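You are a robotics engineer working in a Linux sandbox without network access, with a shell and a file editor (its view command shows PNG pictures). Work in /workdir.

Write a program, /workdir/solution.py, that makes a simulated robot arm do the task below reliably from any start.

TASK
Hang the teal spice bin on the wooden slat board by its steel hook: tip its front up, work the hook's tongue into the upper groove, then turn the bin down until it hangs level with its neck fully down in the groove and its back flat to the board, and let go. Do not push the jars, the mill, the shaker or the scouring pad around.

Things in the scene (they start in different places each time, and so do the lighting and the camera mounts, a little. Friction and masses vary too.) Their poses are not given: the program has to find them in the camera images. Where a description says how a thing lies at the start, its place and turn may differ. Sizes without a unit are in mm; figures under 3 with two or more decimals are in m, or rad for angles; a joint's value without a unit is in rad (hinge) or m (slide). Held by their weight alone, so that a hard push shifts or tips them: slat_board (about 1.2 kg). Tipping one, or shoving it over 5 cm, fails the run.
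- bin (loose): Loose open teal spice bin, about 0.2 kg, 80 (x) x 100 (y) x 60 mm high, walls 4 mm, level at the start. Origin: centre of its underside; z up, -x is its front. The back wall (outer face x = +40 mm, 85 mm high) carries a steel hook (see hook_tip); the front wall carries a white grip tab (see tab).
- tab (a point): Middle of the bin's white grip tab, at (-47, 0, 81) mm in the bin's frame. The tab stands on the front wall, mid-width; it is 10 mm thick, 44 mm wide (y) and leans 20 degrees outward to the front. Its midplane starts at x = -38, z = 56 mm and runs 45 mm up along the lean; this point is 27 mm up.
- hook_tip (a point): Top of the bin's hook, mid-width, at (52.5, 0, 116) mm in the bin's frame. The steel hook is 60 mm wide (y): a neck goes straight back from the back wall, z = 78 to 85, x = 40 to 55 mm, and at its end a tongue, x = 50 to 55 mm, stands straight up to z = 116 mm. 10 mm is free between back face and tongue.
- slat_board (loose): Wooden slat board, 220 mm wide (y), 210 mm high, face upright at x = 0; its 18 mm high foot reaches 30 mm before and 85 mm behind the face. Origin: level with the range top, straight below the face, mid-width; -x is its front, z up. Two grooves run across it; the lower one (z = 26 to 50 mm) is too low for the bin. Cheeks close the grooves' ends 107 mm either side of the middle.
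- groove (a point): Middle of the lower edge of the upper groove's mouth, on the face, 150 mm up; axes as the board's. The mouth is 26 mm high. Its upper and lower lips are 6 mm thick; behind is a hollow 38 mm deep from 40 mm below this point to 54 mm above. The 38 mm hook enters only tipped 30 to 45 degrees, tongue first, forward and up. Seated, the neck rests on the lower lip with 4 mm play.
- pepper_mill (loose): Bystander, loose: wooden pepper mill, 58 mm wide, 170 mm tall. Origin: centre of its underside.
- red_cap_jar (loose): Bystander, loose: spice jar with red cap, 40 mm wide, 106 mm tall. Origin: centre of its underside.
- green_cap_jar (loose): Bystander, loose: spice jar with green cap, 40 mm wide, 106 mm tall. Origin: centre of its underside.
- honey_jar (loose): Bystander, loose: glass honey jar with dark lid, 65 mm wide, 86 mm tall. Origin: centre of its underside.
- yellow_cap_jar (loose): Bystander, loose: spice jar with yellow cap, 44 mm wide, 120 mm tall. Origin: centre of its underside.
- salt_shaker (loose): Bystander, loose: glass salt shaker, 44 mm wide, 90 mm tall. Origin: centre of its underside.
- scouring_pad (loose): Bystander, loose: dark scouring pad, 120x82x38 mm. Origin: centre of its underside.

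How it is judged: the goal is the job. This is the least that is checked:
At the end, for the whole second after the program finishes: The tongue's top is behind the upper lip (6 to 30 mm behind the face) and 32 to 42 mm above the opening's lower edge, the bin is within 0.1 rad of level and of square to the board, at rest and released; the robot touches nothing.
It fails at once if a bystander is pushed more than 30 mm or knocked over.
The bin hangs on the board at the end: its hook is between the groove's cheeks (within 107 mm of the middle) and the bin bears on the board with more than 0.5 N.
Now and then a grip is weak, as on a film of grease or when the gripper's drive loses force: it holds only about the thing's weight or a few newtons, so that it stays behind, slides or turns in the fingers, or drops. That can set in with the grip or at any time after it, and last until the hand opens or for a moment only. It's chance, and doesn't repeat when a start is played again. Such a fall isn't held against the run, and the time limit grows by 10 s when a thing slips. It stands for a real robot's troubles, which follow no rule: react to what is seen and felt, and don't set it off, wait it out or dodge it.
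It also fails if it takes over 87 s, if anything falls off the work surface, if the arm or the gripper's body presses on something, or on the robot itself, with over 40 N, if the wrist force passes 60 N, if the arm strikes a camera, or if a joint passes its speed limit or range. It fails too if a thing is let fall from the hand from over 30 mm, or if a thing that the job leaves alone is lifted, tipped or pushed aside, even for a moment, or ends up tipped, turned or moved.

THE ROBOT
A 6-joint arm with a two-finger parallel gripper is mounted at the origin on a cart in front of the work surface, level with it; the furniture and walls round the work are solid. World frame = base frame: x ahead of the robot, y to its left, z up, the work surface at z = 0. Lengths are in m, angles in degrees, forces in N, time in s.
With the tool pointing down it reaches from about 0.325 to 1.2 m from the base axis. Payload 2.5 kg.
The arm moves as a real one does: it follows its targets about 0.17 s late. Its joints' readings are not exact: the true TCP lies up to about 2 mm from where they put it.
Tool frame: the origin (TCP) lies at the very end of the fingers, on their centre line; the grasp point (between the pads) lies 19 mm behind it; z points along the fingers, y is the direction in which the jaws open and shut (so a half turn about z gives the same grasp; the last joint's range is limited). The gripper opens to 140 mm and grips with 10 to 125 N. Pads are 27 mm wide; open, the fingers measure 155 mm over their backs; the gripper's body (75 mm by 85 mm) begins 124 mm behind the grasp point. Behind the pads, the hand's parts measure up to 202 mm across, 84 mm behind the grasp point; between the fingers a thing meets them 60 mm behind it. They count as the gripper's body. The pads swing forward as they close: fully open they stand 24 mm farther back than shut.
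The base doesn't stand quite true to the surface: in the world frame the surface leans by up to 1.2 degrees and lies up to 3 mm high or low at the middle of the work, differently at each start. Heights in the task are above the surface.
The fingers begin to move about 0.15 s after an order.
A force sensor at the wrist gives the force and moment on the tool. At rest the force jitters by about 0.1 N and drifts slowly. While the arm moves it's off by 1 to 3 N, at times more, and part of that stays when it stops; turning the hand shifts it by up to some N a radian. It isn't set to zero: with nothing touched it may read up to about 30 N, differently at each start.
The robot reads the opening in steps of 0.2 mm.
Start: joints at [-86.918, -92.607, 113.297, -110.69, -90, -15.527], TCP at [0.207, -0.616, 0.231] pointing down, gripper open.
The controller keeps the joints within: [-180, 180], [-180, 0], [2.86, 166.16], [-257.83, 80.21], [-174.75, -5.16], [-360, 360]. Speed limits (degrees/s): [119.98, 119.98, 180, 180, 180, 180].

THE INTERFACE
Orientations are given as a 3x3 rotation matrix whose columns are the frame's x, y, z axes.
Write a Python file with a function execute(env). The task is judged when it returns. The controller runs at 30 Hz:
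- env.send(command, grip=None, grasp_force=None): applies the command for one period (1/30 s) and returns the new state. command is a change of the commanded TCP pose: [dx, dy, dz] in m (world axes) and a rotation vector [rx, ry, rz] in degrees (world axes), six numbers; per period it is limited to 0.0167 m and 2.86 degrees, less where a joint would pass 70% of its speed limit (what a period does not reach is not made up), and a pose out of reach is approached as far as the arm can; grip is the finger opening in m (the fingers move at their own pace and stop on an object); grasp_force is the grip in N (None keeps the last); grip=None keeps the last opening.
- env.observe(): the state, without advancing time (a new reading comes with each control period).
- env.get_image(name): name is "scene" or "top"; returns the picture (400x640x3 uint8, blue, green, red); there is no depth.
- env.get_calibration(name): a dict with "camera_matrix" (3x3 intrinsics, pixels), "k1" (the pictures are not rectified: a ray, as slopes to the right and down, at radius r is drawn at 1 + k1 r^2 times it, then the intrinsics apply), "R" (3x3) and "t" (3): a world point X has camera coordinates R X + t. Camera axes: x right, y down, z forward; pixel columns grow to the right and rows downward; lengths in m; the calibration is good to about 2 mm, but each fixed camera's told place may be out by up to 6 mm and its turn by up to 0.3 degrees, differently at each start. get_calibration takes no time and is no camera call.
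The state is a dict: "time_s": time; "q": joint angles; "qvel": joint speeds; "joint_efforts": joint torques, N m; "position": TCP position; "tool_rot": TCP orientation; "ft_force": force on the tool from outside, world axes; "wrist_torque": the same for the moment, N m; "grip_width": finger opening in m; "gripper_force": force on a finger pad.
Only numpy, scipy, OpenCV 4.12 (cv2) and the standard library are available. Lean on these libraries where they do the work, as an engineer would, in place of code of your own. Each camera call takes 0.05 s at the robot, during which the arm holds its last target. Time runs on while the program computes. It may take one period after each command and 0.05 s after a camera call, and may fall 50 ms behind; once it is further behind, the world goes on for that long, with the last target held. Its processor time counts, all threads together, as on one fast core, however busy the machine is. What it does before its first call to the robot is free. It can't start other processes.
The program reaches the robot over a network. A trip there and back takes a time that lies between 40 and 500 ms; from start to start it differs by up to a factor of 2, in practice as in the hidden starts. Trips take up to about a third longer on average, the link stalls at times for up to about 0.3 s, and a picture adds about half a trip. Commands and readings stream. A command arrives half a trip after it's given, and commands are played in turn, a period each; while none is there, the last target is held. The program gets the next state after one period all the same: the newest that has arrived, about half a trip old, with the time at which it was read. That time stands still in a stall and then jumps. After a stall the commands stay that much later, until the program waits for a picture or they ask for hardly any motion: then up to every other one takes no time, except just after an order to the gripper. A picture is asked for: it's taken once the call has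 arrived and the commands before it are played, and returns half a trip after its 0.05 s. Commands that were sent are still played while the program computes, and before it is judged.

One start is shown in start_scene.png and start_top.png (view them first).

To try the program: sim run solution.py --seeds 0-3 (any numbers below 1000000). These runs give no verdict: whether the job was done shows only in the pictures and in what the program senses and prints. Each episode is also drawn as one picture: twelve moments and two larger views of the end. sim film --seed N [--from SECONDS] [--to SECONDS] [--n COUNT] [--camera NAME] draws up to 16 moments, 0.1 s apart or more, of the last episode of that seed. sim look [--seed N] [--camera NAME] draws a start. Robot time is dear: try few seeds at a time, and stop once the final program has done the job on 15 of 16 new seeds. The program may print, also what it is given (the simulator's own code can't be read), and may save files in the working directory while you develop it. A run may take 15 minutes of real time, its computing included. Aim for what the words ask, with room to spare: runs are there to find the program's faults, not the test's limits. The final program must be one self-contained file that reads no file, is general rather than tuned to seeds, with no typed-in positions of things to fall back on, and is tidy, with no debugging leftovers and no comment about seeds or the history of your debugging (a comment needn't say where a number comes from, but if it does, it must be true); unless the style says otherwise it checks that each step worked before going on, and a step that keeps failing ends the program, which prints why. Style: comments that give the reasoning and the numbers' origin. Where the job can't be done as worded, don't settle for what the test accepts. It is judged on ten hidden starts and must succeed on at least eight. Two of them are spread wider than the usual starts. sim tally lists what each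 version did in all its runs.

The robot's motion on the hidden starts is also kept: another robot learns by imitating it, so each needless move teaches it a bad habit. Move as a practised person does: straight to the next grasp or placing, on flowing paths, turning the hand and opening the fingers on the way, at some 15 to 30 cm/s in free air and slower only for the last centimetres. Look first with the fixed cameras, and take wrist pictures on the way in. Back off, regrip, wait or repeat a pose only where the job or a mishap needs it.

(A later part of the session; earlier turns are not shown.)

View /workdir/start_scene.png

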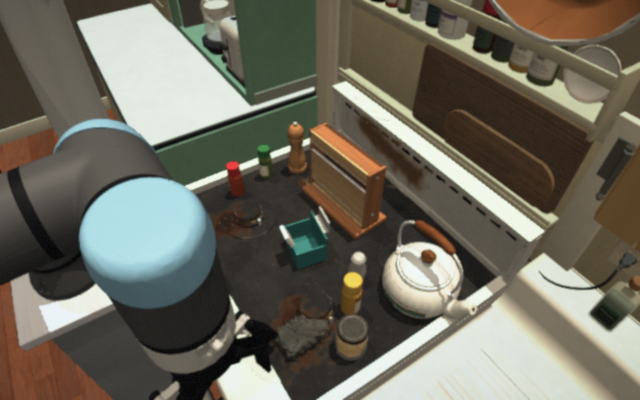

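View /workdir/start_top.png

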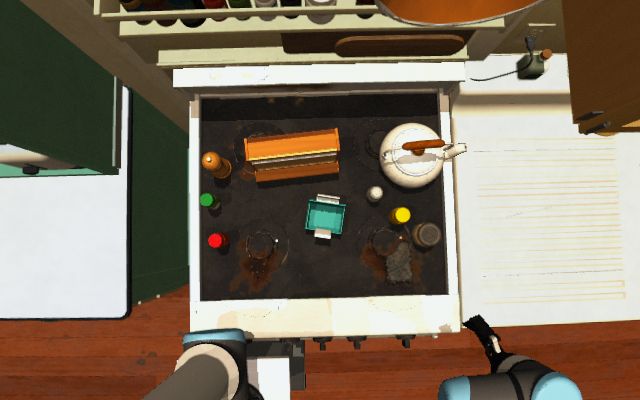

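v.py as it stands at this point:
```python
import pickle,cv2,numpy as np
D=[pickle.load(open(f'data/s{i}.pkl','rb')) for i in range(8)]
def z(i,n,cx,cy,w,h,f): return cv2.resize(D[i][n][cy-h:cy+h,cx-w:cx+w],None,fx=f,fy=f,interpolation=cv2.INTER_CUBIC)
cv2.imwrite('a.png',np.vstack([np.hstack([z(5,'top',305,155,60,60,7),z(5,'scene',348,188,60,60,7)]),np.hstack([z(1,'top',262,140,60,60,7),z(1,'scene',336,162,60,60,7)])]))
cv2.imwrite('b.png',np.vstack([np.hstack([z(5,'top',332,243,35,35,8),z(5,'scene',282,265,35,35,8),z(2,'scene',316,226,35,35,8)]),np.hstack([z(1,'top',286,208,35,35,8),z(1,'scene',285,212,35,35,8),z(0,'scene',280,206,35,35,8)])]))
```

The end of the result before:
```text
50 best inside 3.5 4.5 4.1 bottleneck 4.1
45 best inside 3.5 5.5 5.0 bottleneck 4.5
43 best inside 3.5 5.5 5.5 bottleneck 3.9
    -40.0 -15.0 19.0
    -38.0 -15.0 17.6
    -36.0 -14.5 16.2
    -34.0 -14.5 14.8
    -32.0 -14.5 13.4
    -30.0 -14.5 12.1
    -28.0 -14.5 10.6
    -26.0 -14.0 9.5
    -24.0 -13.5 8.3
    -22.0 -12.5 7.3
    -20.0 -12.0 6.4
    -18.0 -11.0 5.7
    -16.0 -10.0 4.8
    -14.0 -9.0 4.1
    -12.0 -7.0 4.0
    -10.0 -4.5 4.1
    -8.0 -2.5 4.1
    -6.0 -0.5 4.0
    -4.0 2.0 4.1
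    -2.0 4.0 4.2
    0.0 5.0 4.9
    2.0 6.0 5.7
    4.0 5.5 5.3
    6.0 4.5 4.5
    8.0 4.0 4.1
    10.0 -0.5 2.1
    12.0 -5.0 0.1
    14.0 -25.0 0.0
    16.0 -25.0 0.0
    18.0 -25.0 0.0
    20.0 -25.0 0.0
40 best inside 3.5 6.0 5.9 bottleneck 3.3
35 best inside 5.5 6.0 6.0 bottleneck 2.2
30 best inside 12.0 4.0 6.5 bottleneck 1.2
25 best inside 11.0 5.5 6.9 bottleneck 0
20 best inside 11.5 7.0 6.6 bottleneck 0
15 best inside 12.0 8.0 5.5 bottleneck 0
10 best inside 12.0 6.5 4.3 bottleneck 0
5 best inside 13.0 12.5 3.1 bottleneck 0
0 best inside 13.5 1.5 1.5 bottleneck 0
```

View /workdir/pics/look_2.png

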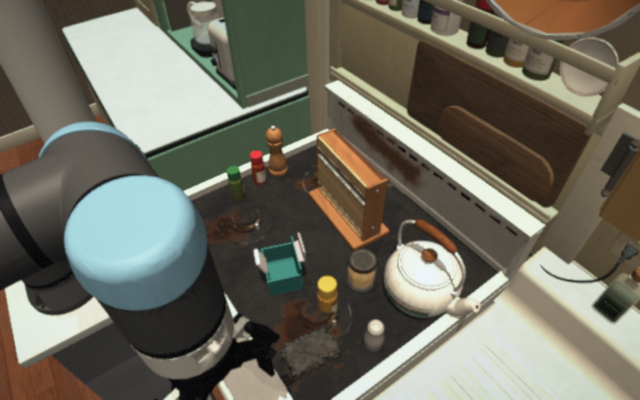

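```bash
cd /workdir; cat > vis.py <<'E'
import cv2
import numpy as np
from scipy.spatial.transform import Rotation

cv2.setNumThreads(1)
MM = 1e-3
DEG = np.pi / 180


# ---------------------------------------------------------------- poses (4x4 matrices)

def pose(xyz=(0, 0, 0), rotvec=(0, 0, 0)):
    T = np.eye(4)
    T[:3, :3] = cv2.Rodrigues(np.array(rotvec, float))[0]
    T[:3, 3] = xyz
    return T


def twist(T):
    """Translation and rotation vector of a pose."""
    return np.r_[T[:3, 3], Rotation.from_matrix(T[:3, :3]).as_rotvec()]


def apply(T, points):
    return np.asarray(points) @ T[:3, :3].T + T[:3, 3]


inv = np.linalg.inv


# ---------------------------------------------------------------- shapes

CORNERS = np.array([[i, j, k] for i in (0, 1) for j in (0, 1) for k in (0, 1)])
FACES = np.array([[0, 1, 3, 2], [4, 5, 7, 6], [0, 1, 5, 4], [2, 3, 7, 6], [0, 2, 6, 4], [1, 3, 7, 5]])


class Shape:
    """A thing made of boxes: (material, x range, y range, z range in mm[, frame])."""

    def __init__(self, boxes, slab_axes):
        self.materials = [b[0] for b in boxes]
        self.corners = np.array([
            apply(b[4] if len(b) > 4 else np.eye(4), np.array(b[1:4])[[0, 1, 2], CORNERS] * MM)
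            for b in boxes])
        self.face_centres = self.corners[:, FACES].mean(2)
        self.normals = self.face_centres - self.corners.mean(1)[:, None]
        self.lo, self.hi = self.corners.min(1), self.corners.max(1)
        self.slab_axes = slab_axes
        names = list(dict.fromkeys(self.materials))
        self.first_label = [1 + 6 * names.index(m) for m in self.materials]
        self.label_material = np.array([""] + [m for m in names for _ in range(6)])

    def draw(self, cam, T, roi, scale):
        """Picture of face labels (0: background) in roi = (x, y, w, h), oversampled by scale."""
        eye = apply(inv(T), cam.centre)
        gap = np.maximum(0, np.maximum(self.lo - eye, eye - self.hi))
        gap[[m == "foot" for m in self.materials]] = np.inf
        seen = ((eye - self.face_centres) * self.normals).sum(2) > 0
        px = (cam.project(apply(T, self.corners)) - roi[:2] + 0.5) * scale - 0.5
        px = np.rint(px * 16).astype(np.int32)
        labels = np.zeros((roi[3] * scale, roi[2] * scale), np.uint8)
        for b in np.lexsort(-gap[:, self.slab_axes[::-1]].T):
            for f in np.flatnonzero(seen[b]):
                cv2.fillConvexPoly(labels, px[b, FACES[f]], int(self.first_label[b] + f), cv2.LINE_8, 4)
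        return labels


TAB_ROOT = pose((-38 * MM, 0, 56 * MM), (0, -20 * DEG, 0))
BIN = Shape([
    ("floor", (-36, 36), (-46, 46), (0, 4)),
    ("teal", (-40, -36), (-50, 50), (0, 60)),
    ("teal", (-36, 36), (-50, -46), (0, 60)),
    ("teal", (-36, 36), (46, 50), (0, 60)),
    ("teal", (36, 40), (-50, 50), (0, 85)),
    ("steel", (40, 50), (-30, 30), (78, 85)),
    ("steel", (50, 55), (-30, 30), (78, 116)),
    ("tab", (-5, 5), (-22, 22), (0, 45), TAB_ROOT)], slab_axes=[0, 1, 2])

def make_board(fw=112, fx0=-30, fx1=85, fz=18, cw=113, ci=107, cx0=0, cx1=58, cz=210, bx=56, sz=146, sx=0, capx=44):
  return Shape([
    ("foot", (fx0, fx1), (-fw, fw), (0, fz)),
    ("wood", (cx0, cx1), (-cw, -ci), (18, cz)),
    ("wood", (cx0, cx1), (ci, cw), (18, cz)),
    ("wood", (6, capx), (-107, 107), (204, 210)),
    ("panel", (capx, bx), (-107, 107), (18, 210)),
    ("hollow", (6, capx), (-107, 107), (18, 110)),
    ("slat", (0, 6), (-107, 107), (176, 210)),
    ("strip", (sx, 6), (-107, 107), (sz, 150)),
    ("slat", (0, 6), (-107, 107), (50, sz)),
    ("slat", (0, 6), (-107, 107), (18, 26)),
    ("low", (0, 6), (-107, 107), (26, 50))], slab_axes=[1, 0, 2])
BOARD = make_board()


# ---------------------------------------------------------------- cameras

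class Camera:
    def __init__(self, calibration, blur):
        self.K = np.asarray(calibration["camera_matrix"], float)
        self.k1 = calibration["k1"]
        self.told = np.eye(4)
        self.told[:3, :3], self.told[:3, 3] = calibration["R"], calibration["t"]
        self.blur = blur
        self.correct(np.zeros(6))

    def correct(self, error):
        self.from_world = pose(error[:3], error[3:]) @ self.told
        self.centre = inv(self.from_world)[:3, 3]

    def project(self, points):
        p = apply(self.from_world, points)
        slope = p[..., :2] / p[..., 2:]
        slope = slope * (1 + self.k1 * (slope ** 2).sum(-1, keepdims=True))
        return slope * self.K[[0, 1], [0, 1]] + self.K[:2, 2]

    def at_height(self, pixel, z):
        """The point at height z that is seen in a pixel."""
        slope = cv2.undistortPoints(np.array([[pixel]], float), self.K, np.array([self.k1, 0, 0, 0]))
        ray = self.from_world[:3, :3].T @ np.r_[slope.ravel(), 1]
        return self.centre + ray * (z - self.centre[2]) / ray[2]

    def roi(self, shape, T, margin):
        px = self.project(apply(T, shape.corners.reshape(-1, 3)))
        lo = np.clip(np.floor(px.min(0)) - margin, 0, (630, 390)).astype(int)
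        hi = np.clip(np.ceil(px.max(0)) + margin, lo + 8, (640, 400)).astype(int)
        return np.r_[lo, hi - lo]


def crop(image, roi):
    return image[roi[1]:roi[1] + roi[3], roi[0]:roi[0] + roi[2]]


def smooth(image, sigma):
    return cv2.GaussianBlur(image, (0, 0), sigma)


def colour_masks(image):
    h, s, v = cv2.split(cv2.cvtColor(image, cv2.COLOR_BGR2HSV))
    return {"teal": (h > 70) & (h < 100) & (s > 85) & (v > 35),
            "pale": (s < 90) & (v > 105),
            "wood": (h > 4) & (h < 26) & (s > 90) & (v > 75)}


SCALE = 4
STEPS = np.array([1 * MM] * 3 + [0.6 * DEG] * 3)


def compare(cam, image, shape, T, soften=0.0, dbg=None):
    """Normal equations for the twist of T (in the thing's frame) that best explains the picture."""
    roi = cam.roi(shape, T, 9)
    w, h = roi[2:]
    sigma = np.hypot(cam.blur, soften)
    seen = smooth(crop(image, roi).astype(np.float32), soften)
    labels = shape.draw(cam, T, roi, SCALE)

    def shrink(picture):
        return smooth(cv2.resize(picture, (w, h), interpolation=cv2.INTER_AREA).astype(np.float32), sigma)

    used = np.flatnonzero(cv2.calcHist([labels], [0], None, [256], [0, 256]).ravel()[1:]) + 1
    cover = np.dstack([shrink(cv2.compare(labels, int(k), cv2.CMP_EQ)) for k in used]) / 255
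    free = 1 - cover.sum(2)
    clear = (free > 0.97).astype(np.float32)
    behind = smooth(seen * clear[..., None], 1.5 + soften) / (smooth(clear, 1.5 + soften)[..., None] + 1e-9)
    purity = np.maximum(cover.max(2), free)
    band = cv2.dilate((purity < 0.95).astype(np.uint8), np.ones((3, 3), np.uint8)) > 0
    A, behind = cover[band], behind[band]
    target = seen[band] - free[band][:, None] * behind
    weight = np.ones(len(A), np.float32)
    for _ in range(3):
        Aw = A.T * weight
        colours = np.linalg.solve(Aw @ A + 0.05 * np.eye(len(used)), Aw @ target + 0.05 * 80).clip(0, 255)
        residual = target - A @ colours
        weight = 1 / (1 + (residual ** 2).mean(1) / 10 ** 2)
    palette = np.zeros((256, 4), np.uint8)
    palette[used, :3] = np.rint(colours)
    palette[0, 3] = 255
    palette = palette.view(np.int32).ravel()

    def render(step):
        moved = shape.draw(cam, T @ pose(step[:3], step[3:]), roi, SCALE)
        picture = shrink(cv2.LUT(moved, palette).view(np.uint8).reshape(*moved.shape, 4))[band]
        return picture[:, :3] + picture[:, 3:] / 255 * behind

    J = np.array([(render(s) - render(-s)).ravel() for s in np.diag(STEPS)]) / (2 * STEPS[:, None])
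    Jw = J * np.repeat(weight, 3) / 30 ** 2
    if dbg is not None:
        o = seen.copy(); o[band] -= residual
        r = np.full_like(seen, 128); r[band] += 3 * residual
        dbg.append((seen, o, r, np.log(1 / weight).mean()))
    return Jw @ J.T, Jw @ residual.ravel(), weight.mean()


CLASS_OF = {"teal": "teal", "floor": "teal", "steel": "pale", "tab": "pale", "foot": "wood", "wood": "wood", "slat": "wood", "low": "wood", "panel": "wood", "strip": "wood", "hollow": "wood"}


def match(cam, masks, shape, T, reach):
    """Slide the thing's colour pattern over the picture: (overlap 0..1, best shift in pixels)."""
    classes = np.array([CLASS_OF.get(m, "") for m in shape.label_material])
    roi, window = cam.roi(shape, T, 4), cam.roi(shape, T, 4 + reach)
    labels = shape.draw(cam, T, roi, 2)
    inside = (labels > 0).astype(np.uint8)
    rim = cv2.dilate(inside, np.ones((13, 13), np.uint8)) - inside
    score = 0
    for name in set(classes[1:]):
        pattern = (classes == name).astype(np.float32)[labels] - rim
        pattern = cv2.resize(pattern, tuple(roi[2:]), interpolation=cv2.INTER_AREA)
        score = score + cv2.matchTemplate(crop(masks[name], window).astype(np.float32), pattern, cv2.TM_CCORR)
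    _, best, _, at = cv2.minMaxLoc(score)
    return 4 * best / max(inside.sum(), 1), at + window[:2] - roi[:2]


def search(cams, masks, shape, guesses, reach):
    """Best of the guessed poses, each slid level to where the top camera sees the thing."""
    top, scene = cams
    found = []
    for T in guesses:
        score, shift = match(top, masks[0], shape, T, reach)
        middle = apply(T, shape.corners.mean((0, 1)))
        found.append((score, pose(top.at_height(top.project(middle) + shift, middle[2]) - middle) @ T))
    found.sort(key=lambda f: -f[0])
    return max((((score + match(scene, masks[1], shape, T, 8)[0]) / 2, T) for score, T in found[:6]), key=lambda f: f[0])


def turned(T, angles):
    return [pose(T[:3, 3]) @ pose(rotvec=(0, 0, a * DEG)) @ pose(-T[:3, 3]) @ T for a in angles]


def survey(cams, images, starts, shapes, softens=(2.5, 2.0, 1.2, 0.7, 0.5, 0.5), x=None, dbg=None):
    spread = np.r_[([3 * MM] * 3 + [0.15 * DEG] * 3) * 2, 2 * MM, 0.6 * DEG, 0.6 * DEG, [0.1, 0.1, 1] * 2]
    middle = pose((starts[0][:3, 3] + starts[1][:3, 3]) / 2)

    def unpack(x):
        surface = middle @ pose((0, 0, x[12]), (x[13], x[14], 0)) @ inv(middle)
        things = [surface @ T @ pose((*d[:2], 0), (0, 0, d[2])) for T, d in zip(starts, x[15:].reshape(2, 3))]
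        for cam, error in zip(cams, x[:12].reshape(2, 6)):
            cam.correct(error)
        return surface, things, np.array([cam.from_world @ T for cam in cams for T in things])

    x = np.zeros(len(spread)) if x is None else x
    for soften in softens:
        nudged = np.array([unpack(x + d)[2] for d in 1e-5 * np.eye(len(x))])
        _, things, views = unpack(x)
        D = (inv(views) @ nudged - np.eye(4)) / 1e-5
        D = D[..., [0, 1, 2, 2, 0, 1], [3, 3, 3, 1, 2, 0]].transpose(1, 0, 2)
        H, g = np.diag(spread ** -2), -x / spread ** 2
        fits = [compare(cam, image, shape, T, soften, dbg) for cam, image in zip(cams, images) for shape, T in zip(shapes, things)]
        for d, (Hv, gv, _) in zip(D, fits):
            H, g = H + d @ Hv @ d.T, g + d @ gv
        x = x + np.linalg.solve(H, g)
    surface, things, _ = unpack(x)
    return surface, things, x, [f[2] for f in fits]
E
cat > t1.py <<'E'
from vis import *
import pickle,time,sys
np.set_printoptions(precision=2,suppress=True,linewidth=200)
def load(i):
    d=pickle.load(open(f'data/s{i}.pkl','rb'))
    return [Camera(d['ctop'],0.3),Camera(d['cscene'],0.8)],[d['top'],d['scene']]
def coarse(cams,ims):
    M=[colour_masks(i) for i in ims]
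    mid=pose(cams[0].at_height((320,200),0))
    s1,B=search(cams,M,BOARD,turned(mid,range(-40,41,8)),140); s1,B=search(cams,M,BOARD,turned(B,range(-6,7,2)),10)
    s2,b=search(cams,M,BIN,turned(mid,range(-75,76,15)),140); s2,b=search(cams,M,BIN,turned(b,range(-12,13,4)),10)
    return s1,s2,[B,b]
def show(dbg,f=4):
    T=[cv2.resize(np.vstack(d[:3]).clip(0,255).astype(np.uint8),None,fx=f,fy=f,interpolation=cv2.INTER_NEAREST) for d in dbg]
    H=max(t.shape[0] for t in T)
    return np.hstack([np.pad(t,((0,H-t.shape[0]),(0,0),(0,0))) for t in T])
if __name__=='__main__':
  for i in range(8):
    cams,ims=load(i); t=time.process_time()
    s1,s2,st=coarse(cams,ims); t1=time.process_time()
    dbg=[]
    S,th,x,q=survey(cams,ims,st,[BOARD,BIN],dbg=dbg); t2=time.process_time()
    print(i,np.array([s1,s2,t1-t,t2-t1]),np.array(q),[twist(T)*([1000]*3+[57.3]*3) for T in th])
    print('   ',x*np.r_[([1000]*3+[57.3]*3)*2,1000,57.3,57.3,[1000,1000,57.3]*2])
    S,th2,x,q=survey(cams,ims,st,[BOARD,BIN],softens=[.5]*6,x=x,dbg=dbg)
    print('   more',(twist(inv(th2[0])@th2[1])-twist(inv(th[0])@th[1]))*([1000]*3+[57.3]*3))
    cv2.imwrite(f'f{i}.png',show(dbg[-4:]))
E
OPENBLAS_NUM_THREADS=1 python3 t1.py
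```

View /workdir/f5.png

```text
0 [0.88 0.81 0.15 0.47] [0.74 0.55 0.82 0.83] [array([ 678.73, -192.79,    0.68,    0.48,    0.12,   -3.94]), array([ 503.42, -183.29,    1.09,    0.48,    0.09,    5.22])]
    [-1.19  1.92 -0.66  0.18  0.1   0.06  2.26 -1.1  -1.02  0.05 -0.21  0.19  0.87  0.48  0.11 -2.52  1.34  0.06 -1.84  1.66  1.22]
   more [ 0.18  0.3   0.    0.   -0.    0.24]
1 [0.9  0.89 0.14 0.48] [0.67 0.54 0.74 0.63] [array([ 706.79, -134.74,    0.31,    0.67,    0.47,   10.65]), array([ 535.86, -180.62,    1.38,    0.58,    0.57,   -8.77])]
    [-2.68  5.68  1.85  0.21 -0.21  0.18  6.13 -3.43 -2.57 -0.17 -0.19  0.19  0.91  0.63  0.53 -0.25 -5.13  0.65  1.39 -6.27  2.23]
   more [ 0.54 -0.06 -0.    0.   -0.    0.52]
2 [0.87 0.91 0.16 0.49] [0.66 0.66 0.64 0.63] [array([ 675.41, -129.36,    2.56,    0.98,   -1.44,    9.55]), array([ 565.87, -289.15,   -3.09,    1.46,   -1.  ,  -33.12])]
    [-0.6  -7.94 -3.14 -0.21  0.13 -0.09 -6.22  6.39  0.4   0.31  0.16 -0.3  -0.35  1.1  -1.35  0.44  4.15 -0.45 -2.16  3.6   0.88]
   more [ 0.13 -0.12 -0.   -0.    0.    0.1 ]
3 [0.85 0.84 0.13 0.45] [0.68 0.54 0.83 0.81] [array([ 678.87, -225.54,    0.88,    0.13,   -1.14,   -0.08]), array([554.83, -72.63,  -1.23,   0.28,  -1.11, -15.25])]
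    [ 0.99 -1.44 -2.18 -0.    0.08 -0.06 -1.67  1.67  2.11  0.03  0.06 -0.03 -0.2   0.13 -1.14  1.96  4.17 -0.08 -0.88  2.18 -0.25]
   more [-0.36 -0.2   0.   -0.   -0.    0.19]
4 [0.87 0.54 0.15 0.44] [0.59 0.51 0.75 0.77] [array([ 707.38, -132.11,   -0.5 ,   -0.02,    0.54,   -9.47]), array([ 451.47, -141.57,    1.9 ,   -0.06,    0.54,  -17.85])]
    [-1.08  6.11  0.32  0.23  0.    0.25  5.73 -3.26 -0.24 -0.14 -0.33  0.17  0.7   0.03  0.54 -0.57 -3.04  0.53  0.88 -2.47  1.16]
   more [ 0.   -0.37  0.    0.    0.    0.28]
5 [0.84 0.91 0.18 0.58] [0.65 0.51 0.74 0.8 ] [array([ 685.5 , -226.98,    1.56,    1.03,   -0.31,   -4.84]), array([ 460.63, -297.09,   -1.06,    1.07,   -0.17,  -20.36])]
    [-1.23  2.06 -1.78  0.02 -0.    0.28  2.53  0.57  0.92 -0.   -0.2  -0.1   0.23  1.01 -0.35  1.32  3.54  1.16  1.81 -1.49 -1.35]
   more [-0.14 -0.11  0.   -0.   -0.   -0.12]
6 [0.87 0.83 0.18 0.57] [0.74 0.51 0.8  0.66] [array([ 708.08, -212.15,    0.16,    0.34,    0.63,   -2.56]), array([ 583.57, -264.64,    1.18,    0.36,    0.62,   -0.18])]
    [ 0.01  0.92  0.17 -0.02  0.1   0.12  0.7  -1.53 -0.9   0.12 -0.14 -0.01  0.64  0.36  0.62 -0.78  6.33 -0.56  0.09  3.37 -0.18]
   more [ 0.24 -0.33  0.    0.    0.    0.13]
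7 [0.81 0.79 0.18 0.57] [0.68 0.59 0.77 0.86] [array([ 664.44, -224.51,   -0.7 ,    0.91,   -0.48,   -6.28]), array([ 552.69, -114.07,   -0.03,    0.84,   -0.6 ,    9.28])]
    [-0.2   0.2   1.18  0.17  0.05 -0.13  0.19 -0.19 -0.29  0.02 -0.04  0.23 -0.38  0.89 -0.53 -2.79  4.55 -0.28 -2.46  1.22  2.28]
   more [ 0.11 -0.22  0.   -0.    0.    0.01]
```

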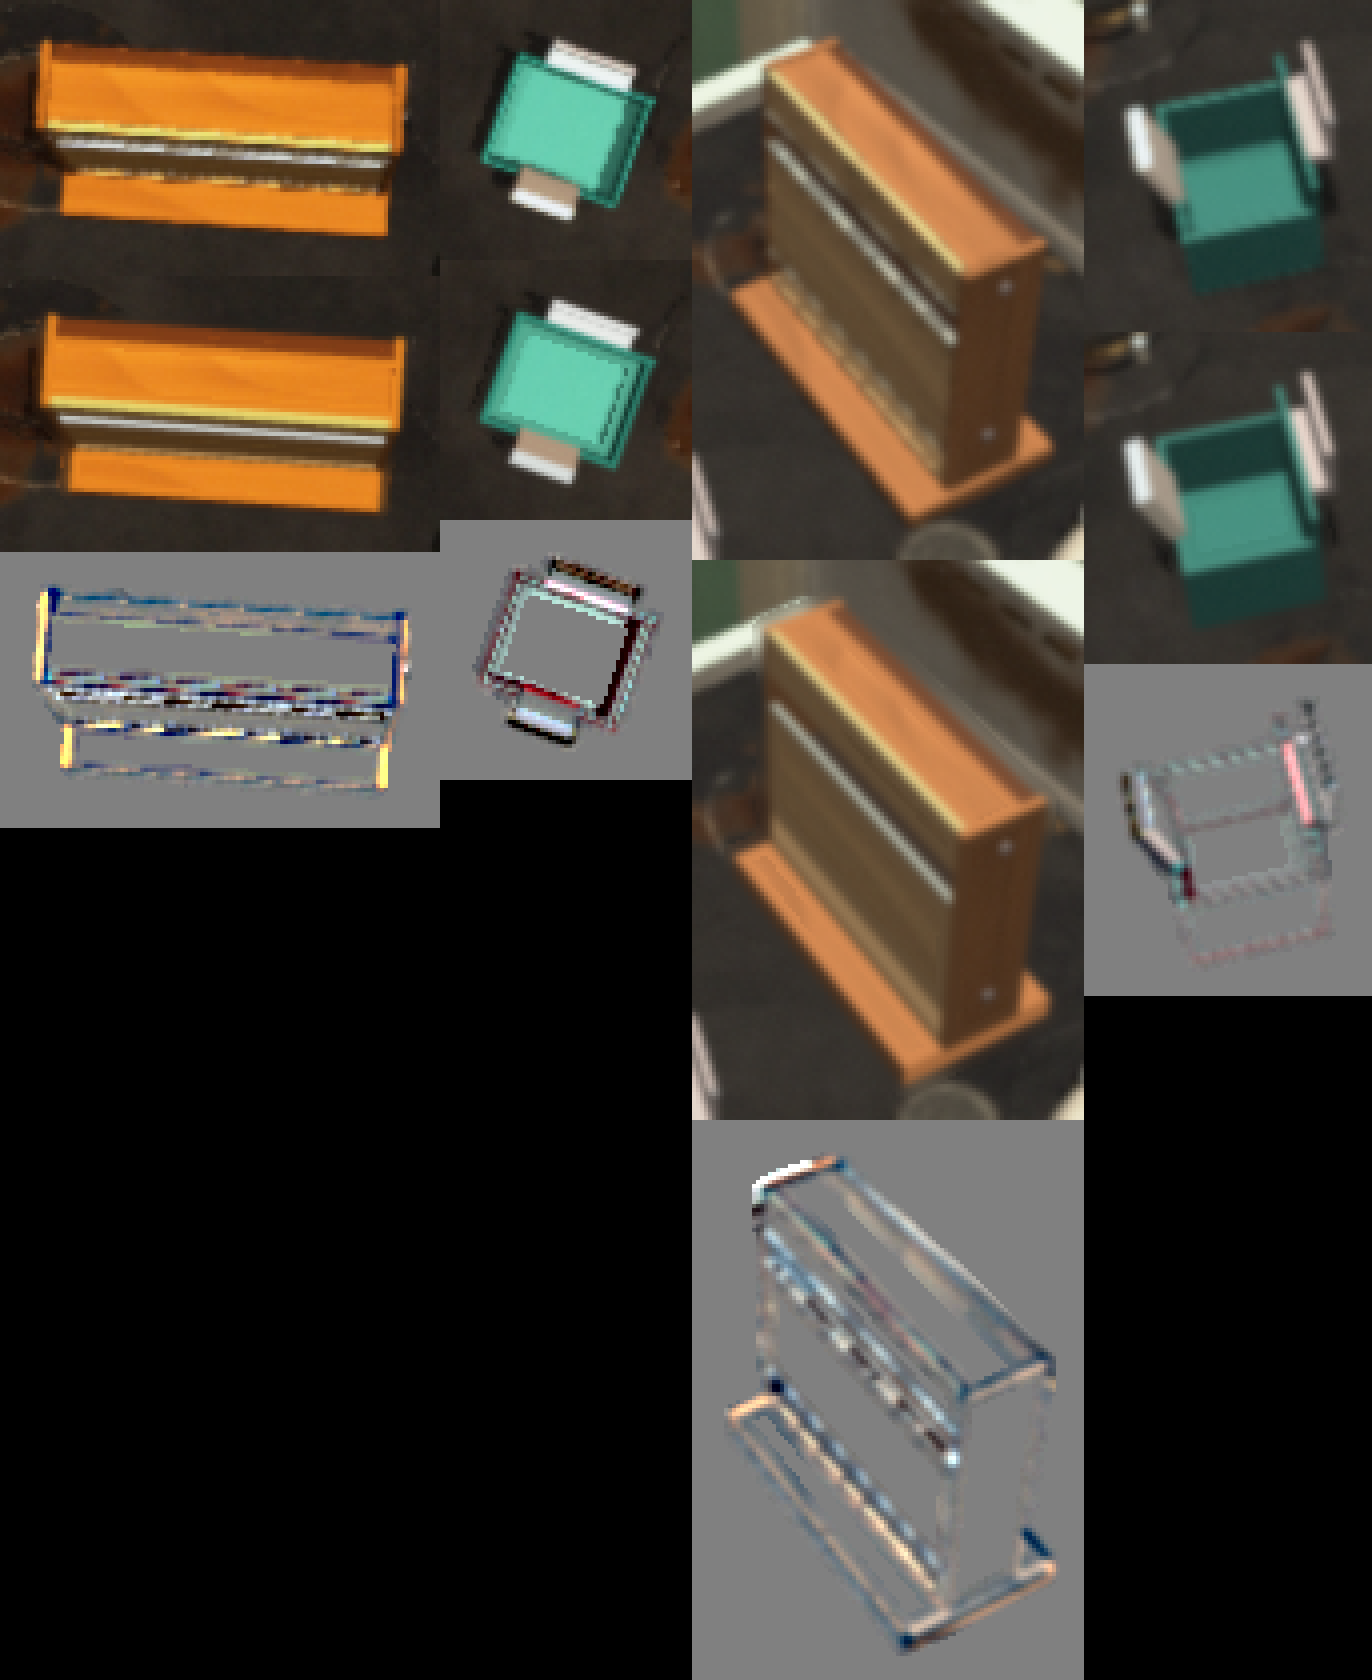

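```bash
cd /workdir; python3 - <<'E'
s=open('vis.py').read()
s=s.replace("soften=0.0, dbg=None):","soften=0.0, dbg=None, extra=()):")
s=s.replace("def render(step):","def render(step, shape=shape):")
s=s.replace("""    J = np.array([(render(s) - render(-s)).ravel() for s in np.diag(STEPS)]) / (2 * STEPS[:, None])
""","""    J = np.array([(render(s) - render(-s)) / (2 * s.sum()) for s in np.diag(STEPS)]+[(render(np.zeros(6),a)-render(np.zeros(6),b))/2 for a,b in extra])
    J = (J - A @ np.linalg.solve(Aw @ A + 0.05 * np.eye(len(used)), Aw @ J)).reshape(len(J), -1)
""")
a=s.index("def make_board"); b=s.index("BOARD = make_board()")
s=s[:a]+'''def make_board(fw=117, fx0=-30, fx1=85, fz=18, fz0=0, cw=116, ci=107, cx0=0, cx1=58, cz=210, bx=56, bz=210, sz=146, sx=0, sx1=6, sz1=150,capx=44,capz=210,ux=0,ux1=6,uz=176,uz1=210,lz=26):
  return Shape([
    ("foot", (fx0, fx1), (-fw, fw), (fz0, fz)),
    ("cheek", (cx0, cx1), (-cw, -ci), (fz, cz)),
    ("cheek", (cx0, cx1), (ci, cw), (fz, cz)),
    ("wood", (ux1, capx), (-ci, ci), (204, capz)),
    ("panel", (capx, bx), (-ci, ci), (fz, bz)),
    ("hollow", (6, capx), (-ci, ci), (fz, 110)),
    ("slat", (ux, ux1), (-ci, ci), (uz, uz1)),
    ("strip", (sx, sx1), (-ci, ci), (sz, sz1)),
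    ("slat", (0, 6), (-ci, ci), (50, sz)),
    ("low2", (0, 6), (-ci, ci), (fz, lz)),
    ("low", (0, 6), (-ci, ci), (lz, 50))], slab_axes=[1, 0, 2])
def make_bin(bx0=-40,bx1=40,by=50,bh=60,bz0=0,wt=4,wh=85,nz=85,nz0=78,hy=30,t0=50,t1=55,th=116,a0=-5,a1=5,ay=22,ah=45,al=0):
  return Shape([
    ("floor", (bx0+wt, bx1-wt), (-by+wt, by-wt), (0, 4)),
    ("teal", (bx0, bx0+wt), (-by, by), (bz0, bh)),
    ("teal", (bx0+wt, bx1-wt), (-by, -by+wt), (bz0, bh)),
    ("teal", (bx0+wt, bx1-wt), (by-wt, by), (bz0, bh)),
    ("teal", (bx1-wt, bx1), (-by, by), (bz0, wh)),
    ("steel", (bx1, t0), (-hy, hy), (nz0, nz)),
    ("steel", (t0, t1), (-hy, hy), (nz0, th)),
    ("tab", (a0, a1), (-ay, ay), (al, ah), TAB_ROOT)], slab_axes=[0, 1, 2])
'''+s[b:]
s=s.replace('"low": "wood",','"low": "wood", "low2": "wood", "cheek": "wood",')
open('vis.py','w').write(s)
E
cat > t2.py <<'E'
from t1 import *
import inspect,vis
def defaults(f): return {k:float(v.default) for k,v in inspect.signature(f).parameters.items()}
F=[make_board,make_bin]; P0=[defaults(f) for f in F]; P=[dict(p) for p in P0]
fixed={'ux','sx','sx1'}
loose={'fw','cw','cx0','cx1','cz','bx','bz','sz','capx','lz','al','ci','capz'}
data=[]
for i in range(8):
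    cams,ims=load(i); st=coarse(cams,ims)[2]; x=survey(cams,ims,st,[BOARD,BIN])[2]; data.append([cams,ims,st,x])
for it in range(10):
    sh=[f(**p) for f,p in zip(F,P)]
    K=[[k for k in p if k not in fixed] for p in P]
    ex=[[(f(**{**p,k:p[k]+1}),f(**{**p,k:p[k]-1})) for k in ks] for f,p,ks in zip(F,P,K)]
    W=[np.array([1/25 if k in loose else 8 for k in ks]) for ks in K]
    H=[np.diag(w) for w in W]; g=[w*np.array([p0[k]-p[k] for k in ks]) for w,p,p0,ks in zip(W,P,P0,K)]
    Q=[]
    for i,d in enumerate(data):
        cams,ims,st,x=d; dbg=[]
        S,th,d[3],q=survey(cams,ims,st,sh,softens=[.5,.5],x=x,dbg=dbg); Q.append(q)
        cv2.imwrite(f'f{i}.png',show(dbg[-4:]))
        for o in (0,1):
            r=[compare(c,im,sh[o],th[o],.5,extra=ex[o]) for c,im in zip(cams,ims)]
            h=r[0][0]+r[1][0]; gg=r[0][1]+r[1][1]
            M=h[6:,:6]@inv(h[:6,:6]+np.diag([0,0,0,1e4,1e4,0]))
            H[o]=H[o]+h[6:,6:]-M@h[:6,6:]; g[o]=g[o]+gg[6:]-M@gg[:6]
    for o in (0,1):
        for k,v in zip(K[o],np.linalg.solve(H[o],g[o])): P[o][k]+=v
    print(np.mean(Q,0))
for p in P: print({k:round(float(v),1) for k,v in p.items()})
for d in data: print(d[3]*np.r_[([1000]*3+[57.3]*3)*2,1000,57.3,57.3,[1000,1000,57.3]*2])
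for c in (0,1):
  for bl in (.01,.3,.5,.6,.7,.8,.9,1):
    q=[]
    for cams,ims,st,x in data:
        th=survey(cams,ims,st,sh,softens=[.5],x=x)[1]; o=cams[c].blur; cams[c].blur=bl
        q.append([compare(cams[c],ims[c],s,T,.5)[2] for s,T in zip(sh,th)]); cams[c].blur=o
    print(c,bl,np.mean(q,0)*100)
E
OPENBLAS_NUM_THREADS=1 python3 t2.py
```

View /workdir/f1.png

```text
[0.71 0.56 0.8  0.79]
[0.73 0.59 0.81 0.81]
[0.74 0.6  0.82 0.81]
[0.74 0.61 0.82 0.81]
[0.74 0.62 0.82 0.81]
[0.74 0.62 0.82 0.81]
[0.74 0.62 0.82 0.81]
[0.74 0.62 0.82 0.81]
[0.74 0.62 0.82 0.81]
[0.74 0.62 0.82 0.81]
{'fw': 119.1, 'fx0': -29.1, 'fx1': 85.1, 'fz': 16.2, 'fz0': 1.9, 'cw': 116.5, 'ci': 109.4, 'cx0': 0.6, 'cx1': 55.5, 'cz': 210.8, 'bx': 54.4, 'bz': 210.9, 'sz': 146.5, 'sx': 0.0, 'sx1': 6.0, 'sz1': 150.1, 'capx': 42.7, 'capz': 211.8, 'ux': 0.0, 'ux1': 5.7, 'uz': 175.1, 'uz1': 209.5, 'lz': 21.2}
{'bx0': -39.4, 'bx1': 38.7, 'by': 49.4, 'bh': 59.9, 'bz0': 0.4, 'wt': 2.9, 'wh': 85.0, 'nz': 85.3, 'nz0': 78.3, 'hy': 29.7, 't0': 49.9, 't1': 54.5, 'th': 115.9, 'a0': -4.1, 'a1': 5.2, 'ay': 21.3, 'ah': 44.7, 'al': 2.5}
[-2.72 -1.01  0.98  0.09  0.04  0.06  0.57 -0.19 -4.44  0.18 -0.16  0.07  1.11  0.68  0.45 -3.55 -0.99  0.06 -2.96 -0.9   1.26]
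[-3.26  3.04  3.49 -0.08 -0.03  0.12  4.12  0.72 -0.98 -0.03 -0.07  0.05 -1.54 -0.05  1.32  2.28 -4.27  0.39  3.82 -2.97  2.75]
[ 1.07 -4.04 -2.43 -0.08  0.23 -0.08 -3.81  5.54  4.65  0.16  0.02 -0.09 -1.97  1.32 -1.3   1.97  8.61  1.64 -3.37  7.59  1.18]
[ 1.34 -0.72 -1.45 -0.06  0.16 -0.   -1.31  2.62  4.05  0.03  0.01 -0.07 -1.46  0.12 -1.    4.29  5.41 -0.09 -0.34  4.83 -0.08]
[-1.8   0.71  3.52 -0.08 -0.02  0.31  1.3  -1.12 -3.24  0.07 -0.19 -0.21 -0.18 -0.09  1.15 -0.56 -0.27  0.42  2.31 -3.88  1.22]
[-1.09  1.3   4.26 -0.07 -0.01  0.3   1.36  0.29 -0.25  0.04 -0.19 -0.18 -1.96  0.9   0.19  2.29  1.91  1.12  2.14 -2.09 -1.37]
[ 0.6  -1.    3.1  -0.13  0.1   0.03 -1.37 -0.75 -1.19  0.17 -0.04 -0.06 -0.72  0.25  0.98  0.23  3.69 -0.68  0.68  3.8  -0.46]
[ 1.19 -0.12 -1.15  0.14 -0.01 -0.1  -0.71 -0.75  0.55 -0.03 -0.01  0.14  0.59  0.99 -0.41 -2.72  3.66  1.74 -2.26  0.74  2.1 ]
0 0.01 [73.41 61.19]
0 0.3 [73.8  62.38]
0 0.5 [72.11 60.36]
0 0.6 [70.02 58.16]
0 0.7 [67.66 55.65]
0 0.8 [65.29 53.06]
0 0.9 [63.51 50.49]
0 1 [61.75 48.43]
1 0.01 [76.5  68.95]
1 0.3 [78.85 72.89]
1 0.5 [81.14 77.54]
1 0.6 [81.96 79.42]
1 0.7 [82.38 80.72]
1 0.8 [82.45 81.44]
1 0.9 [82.01 81.29]
1 1 [81.23 80.51]
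```

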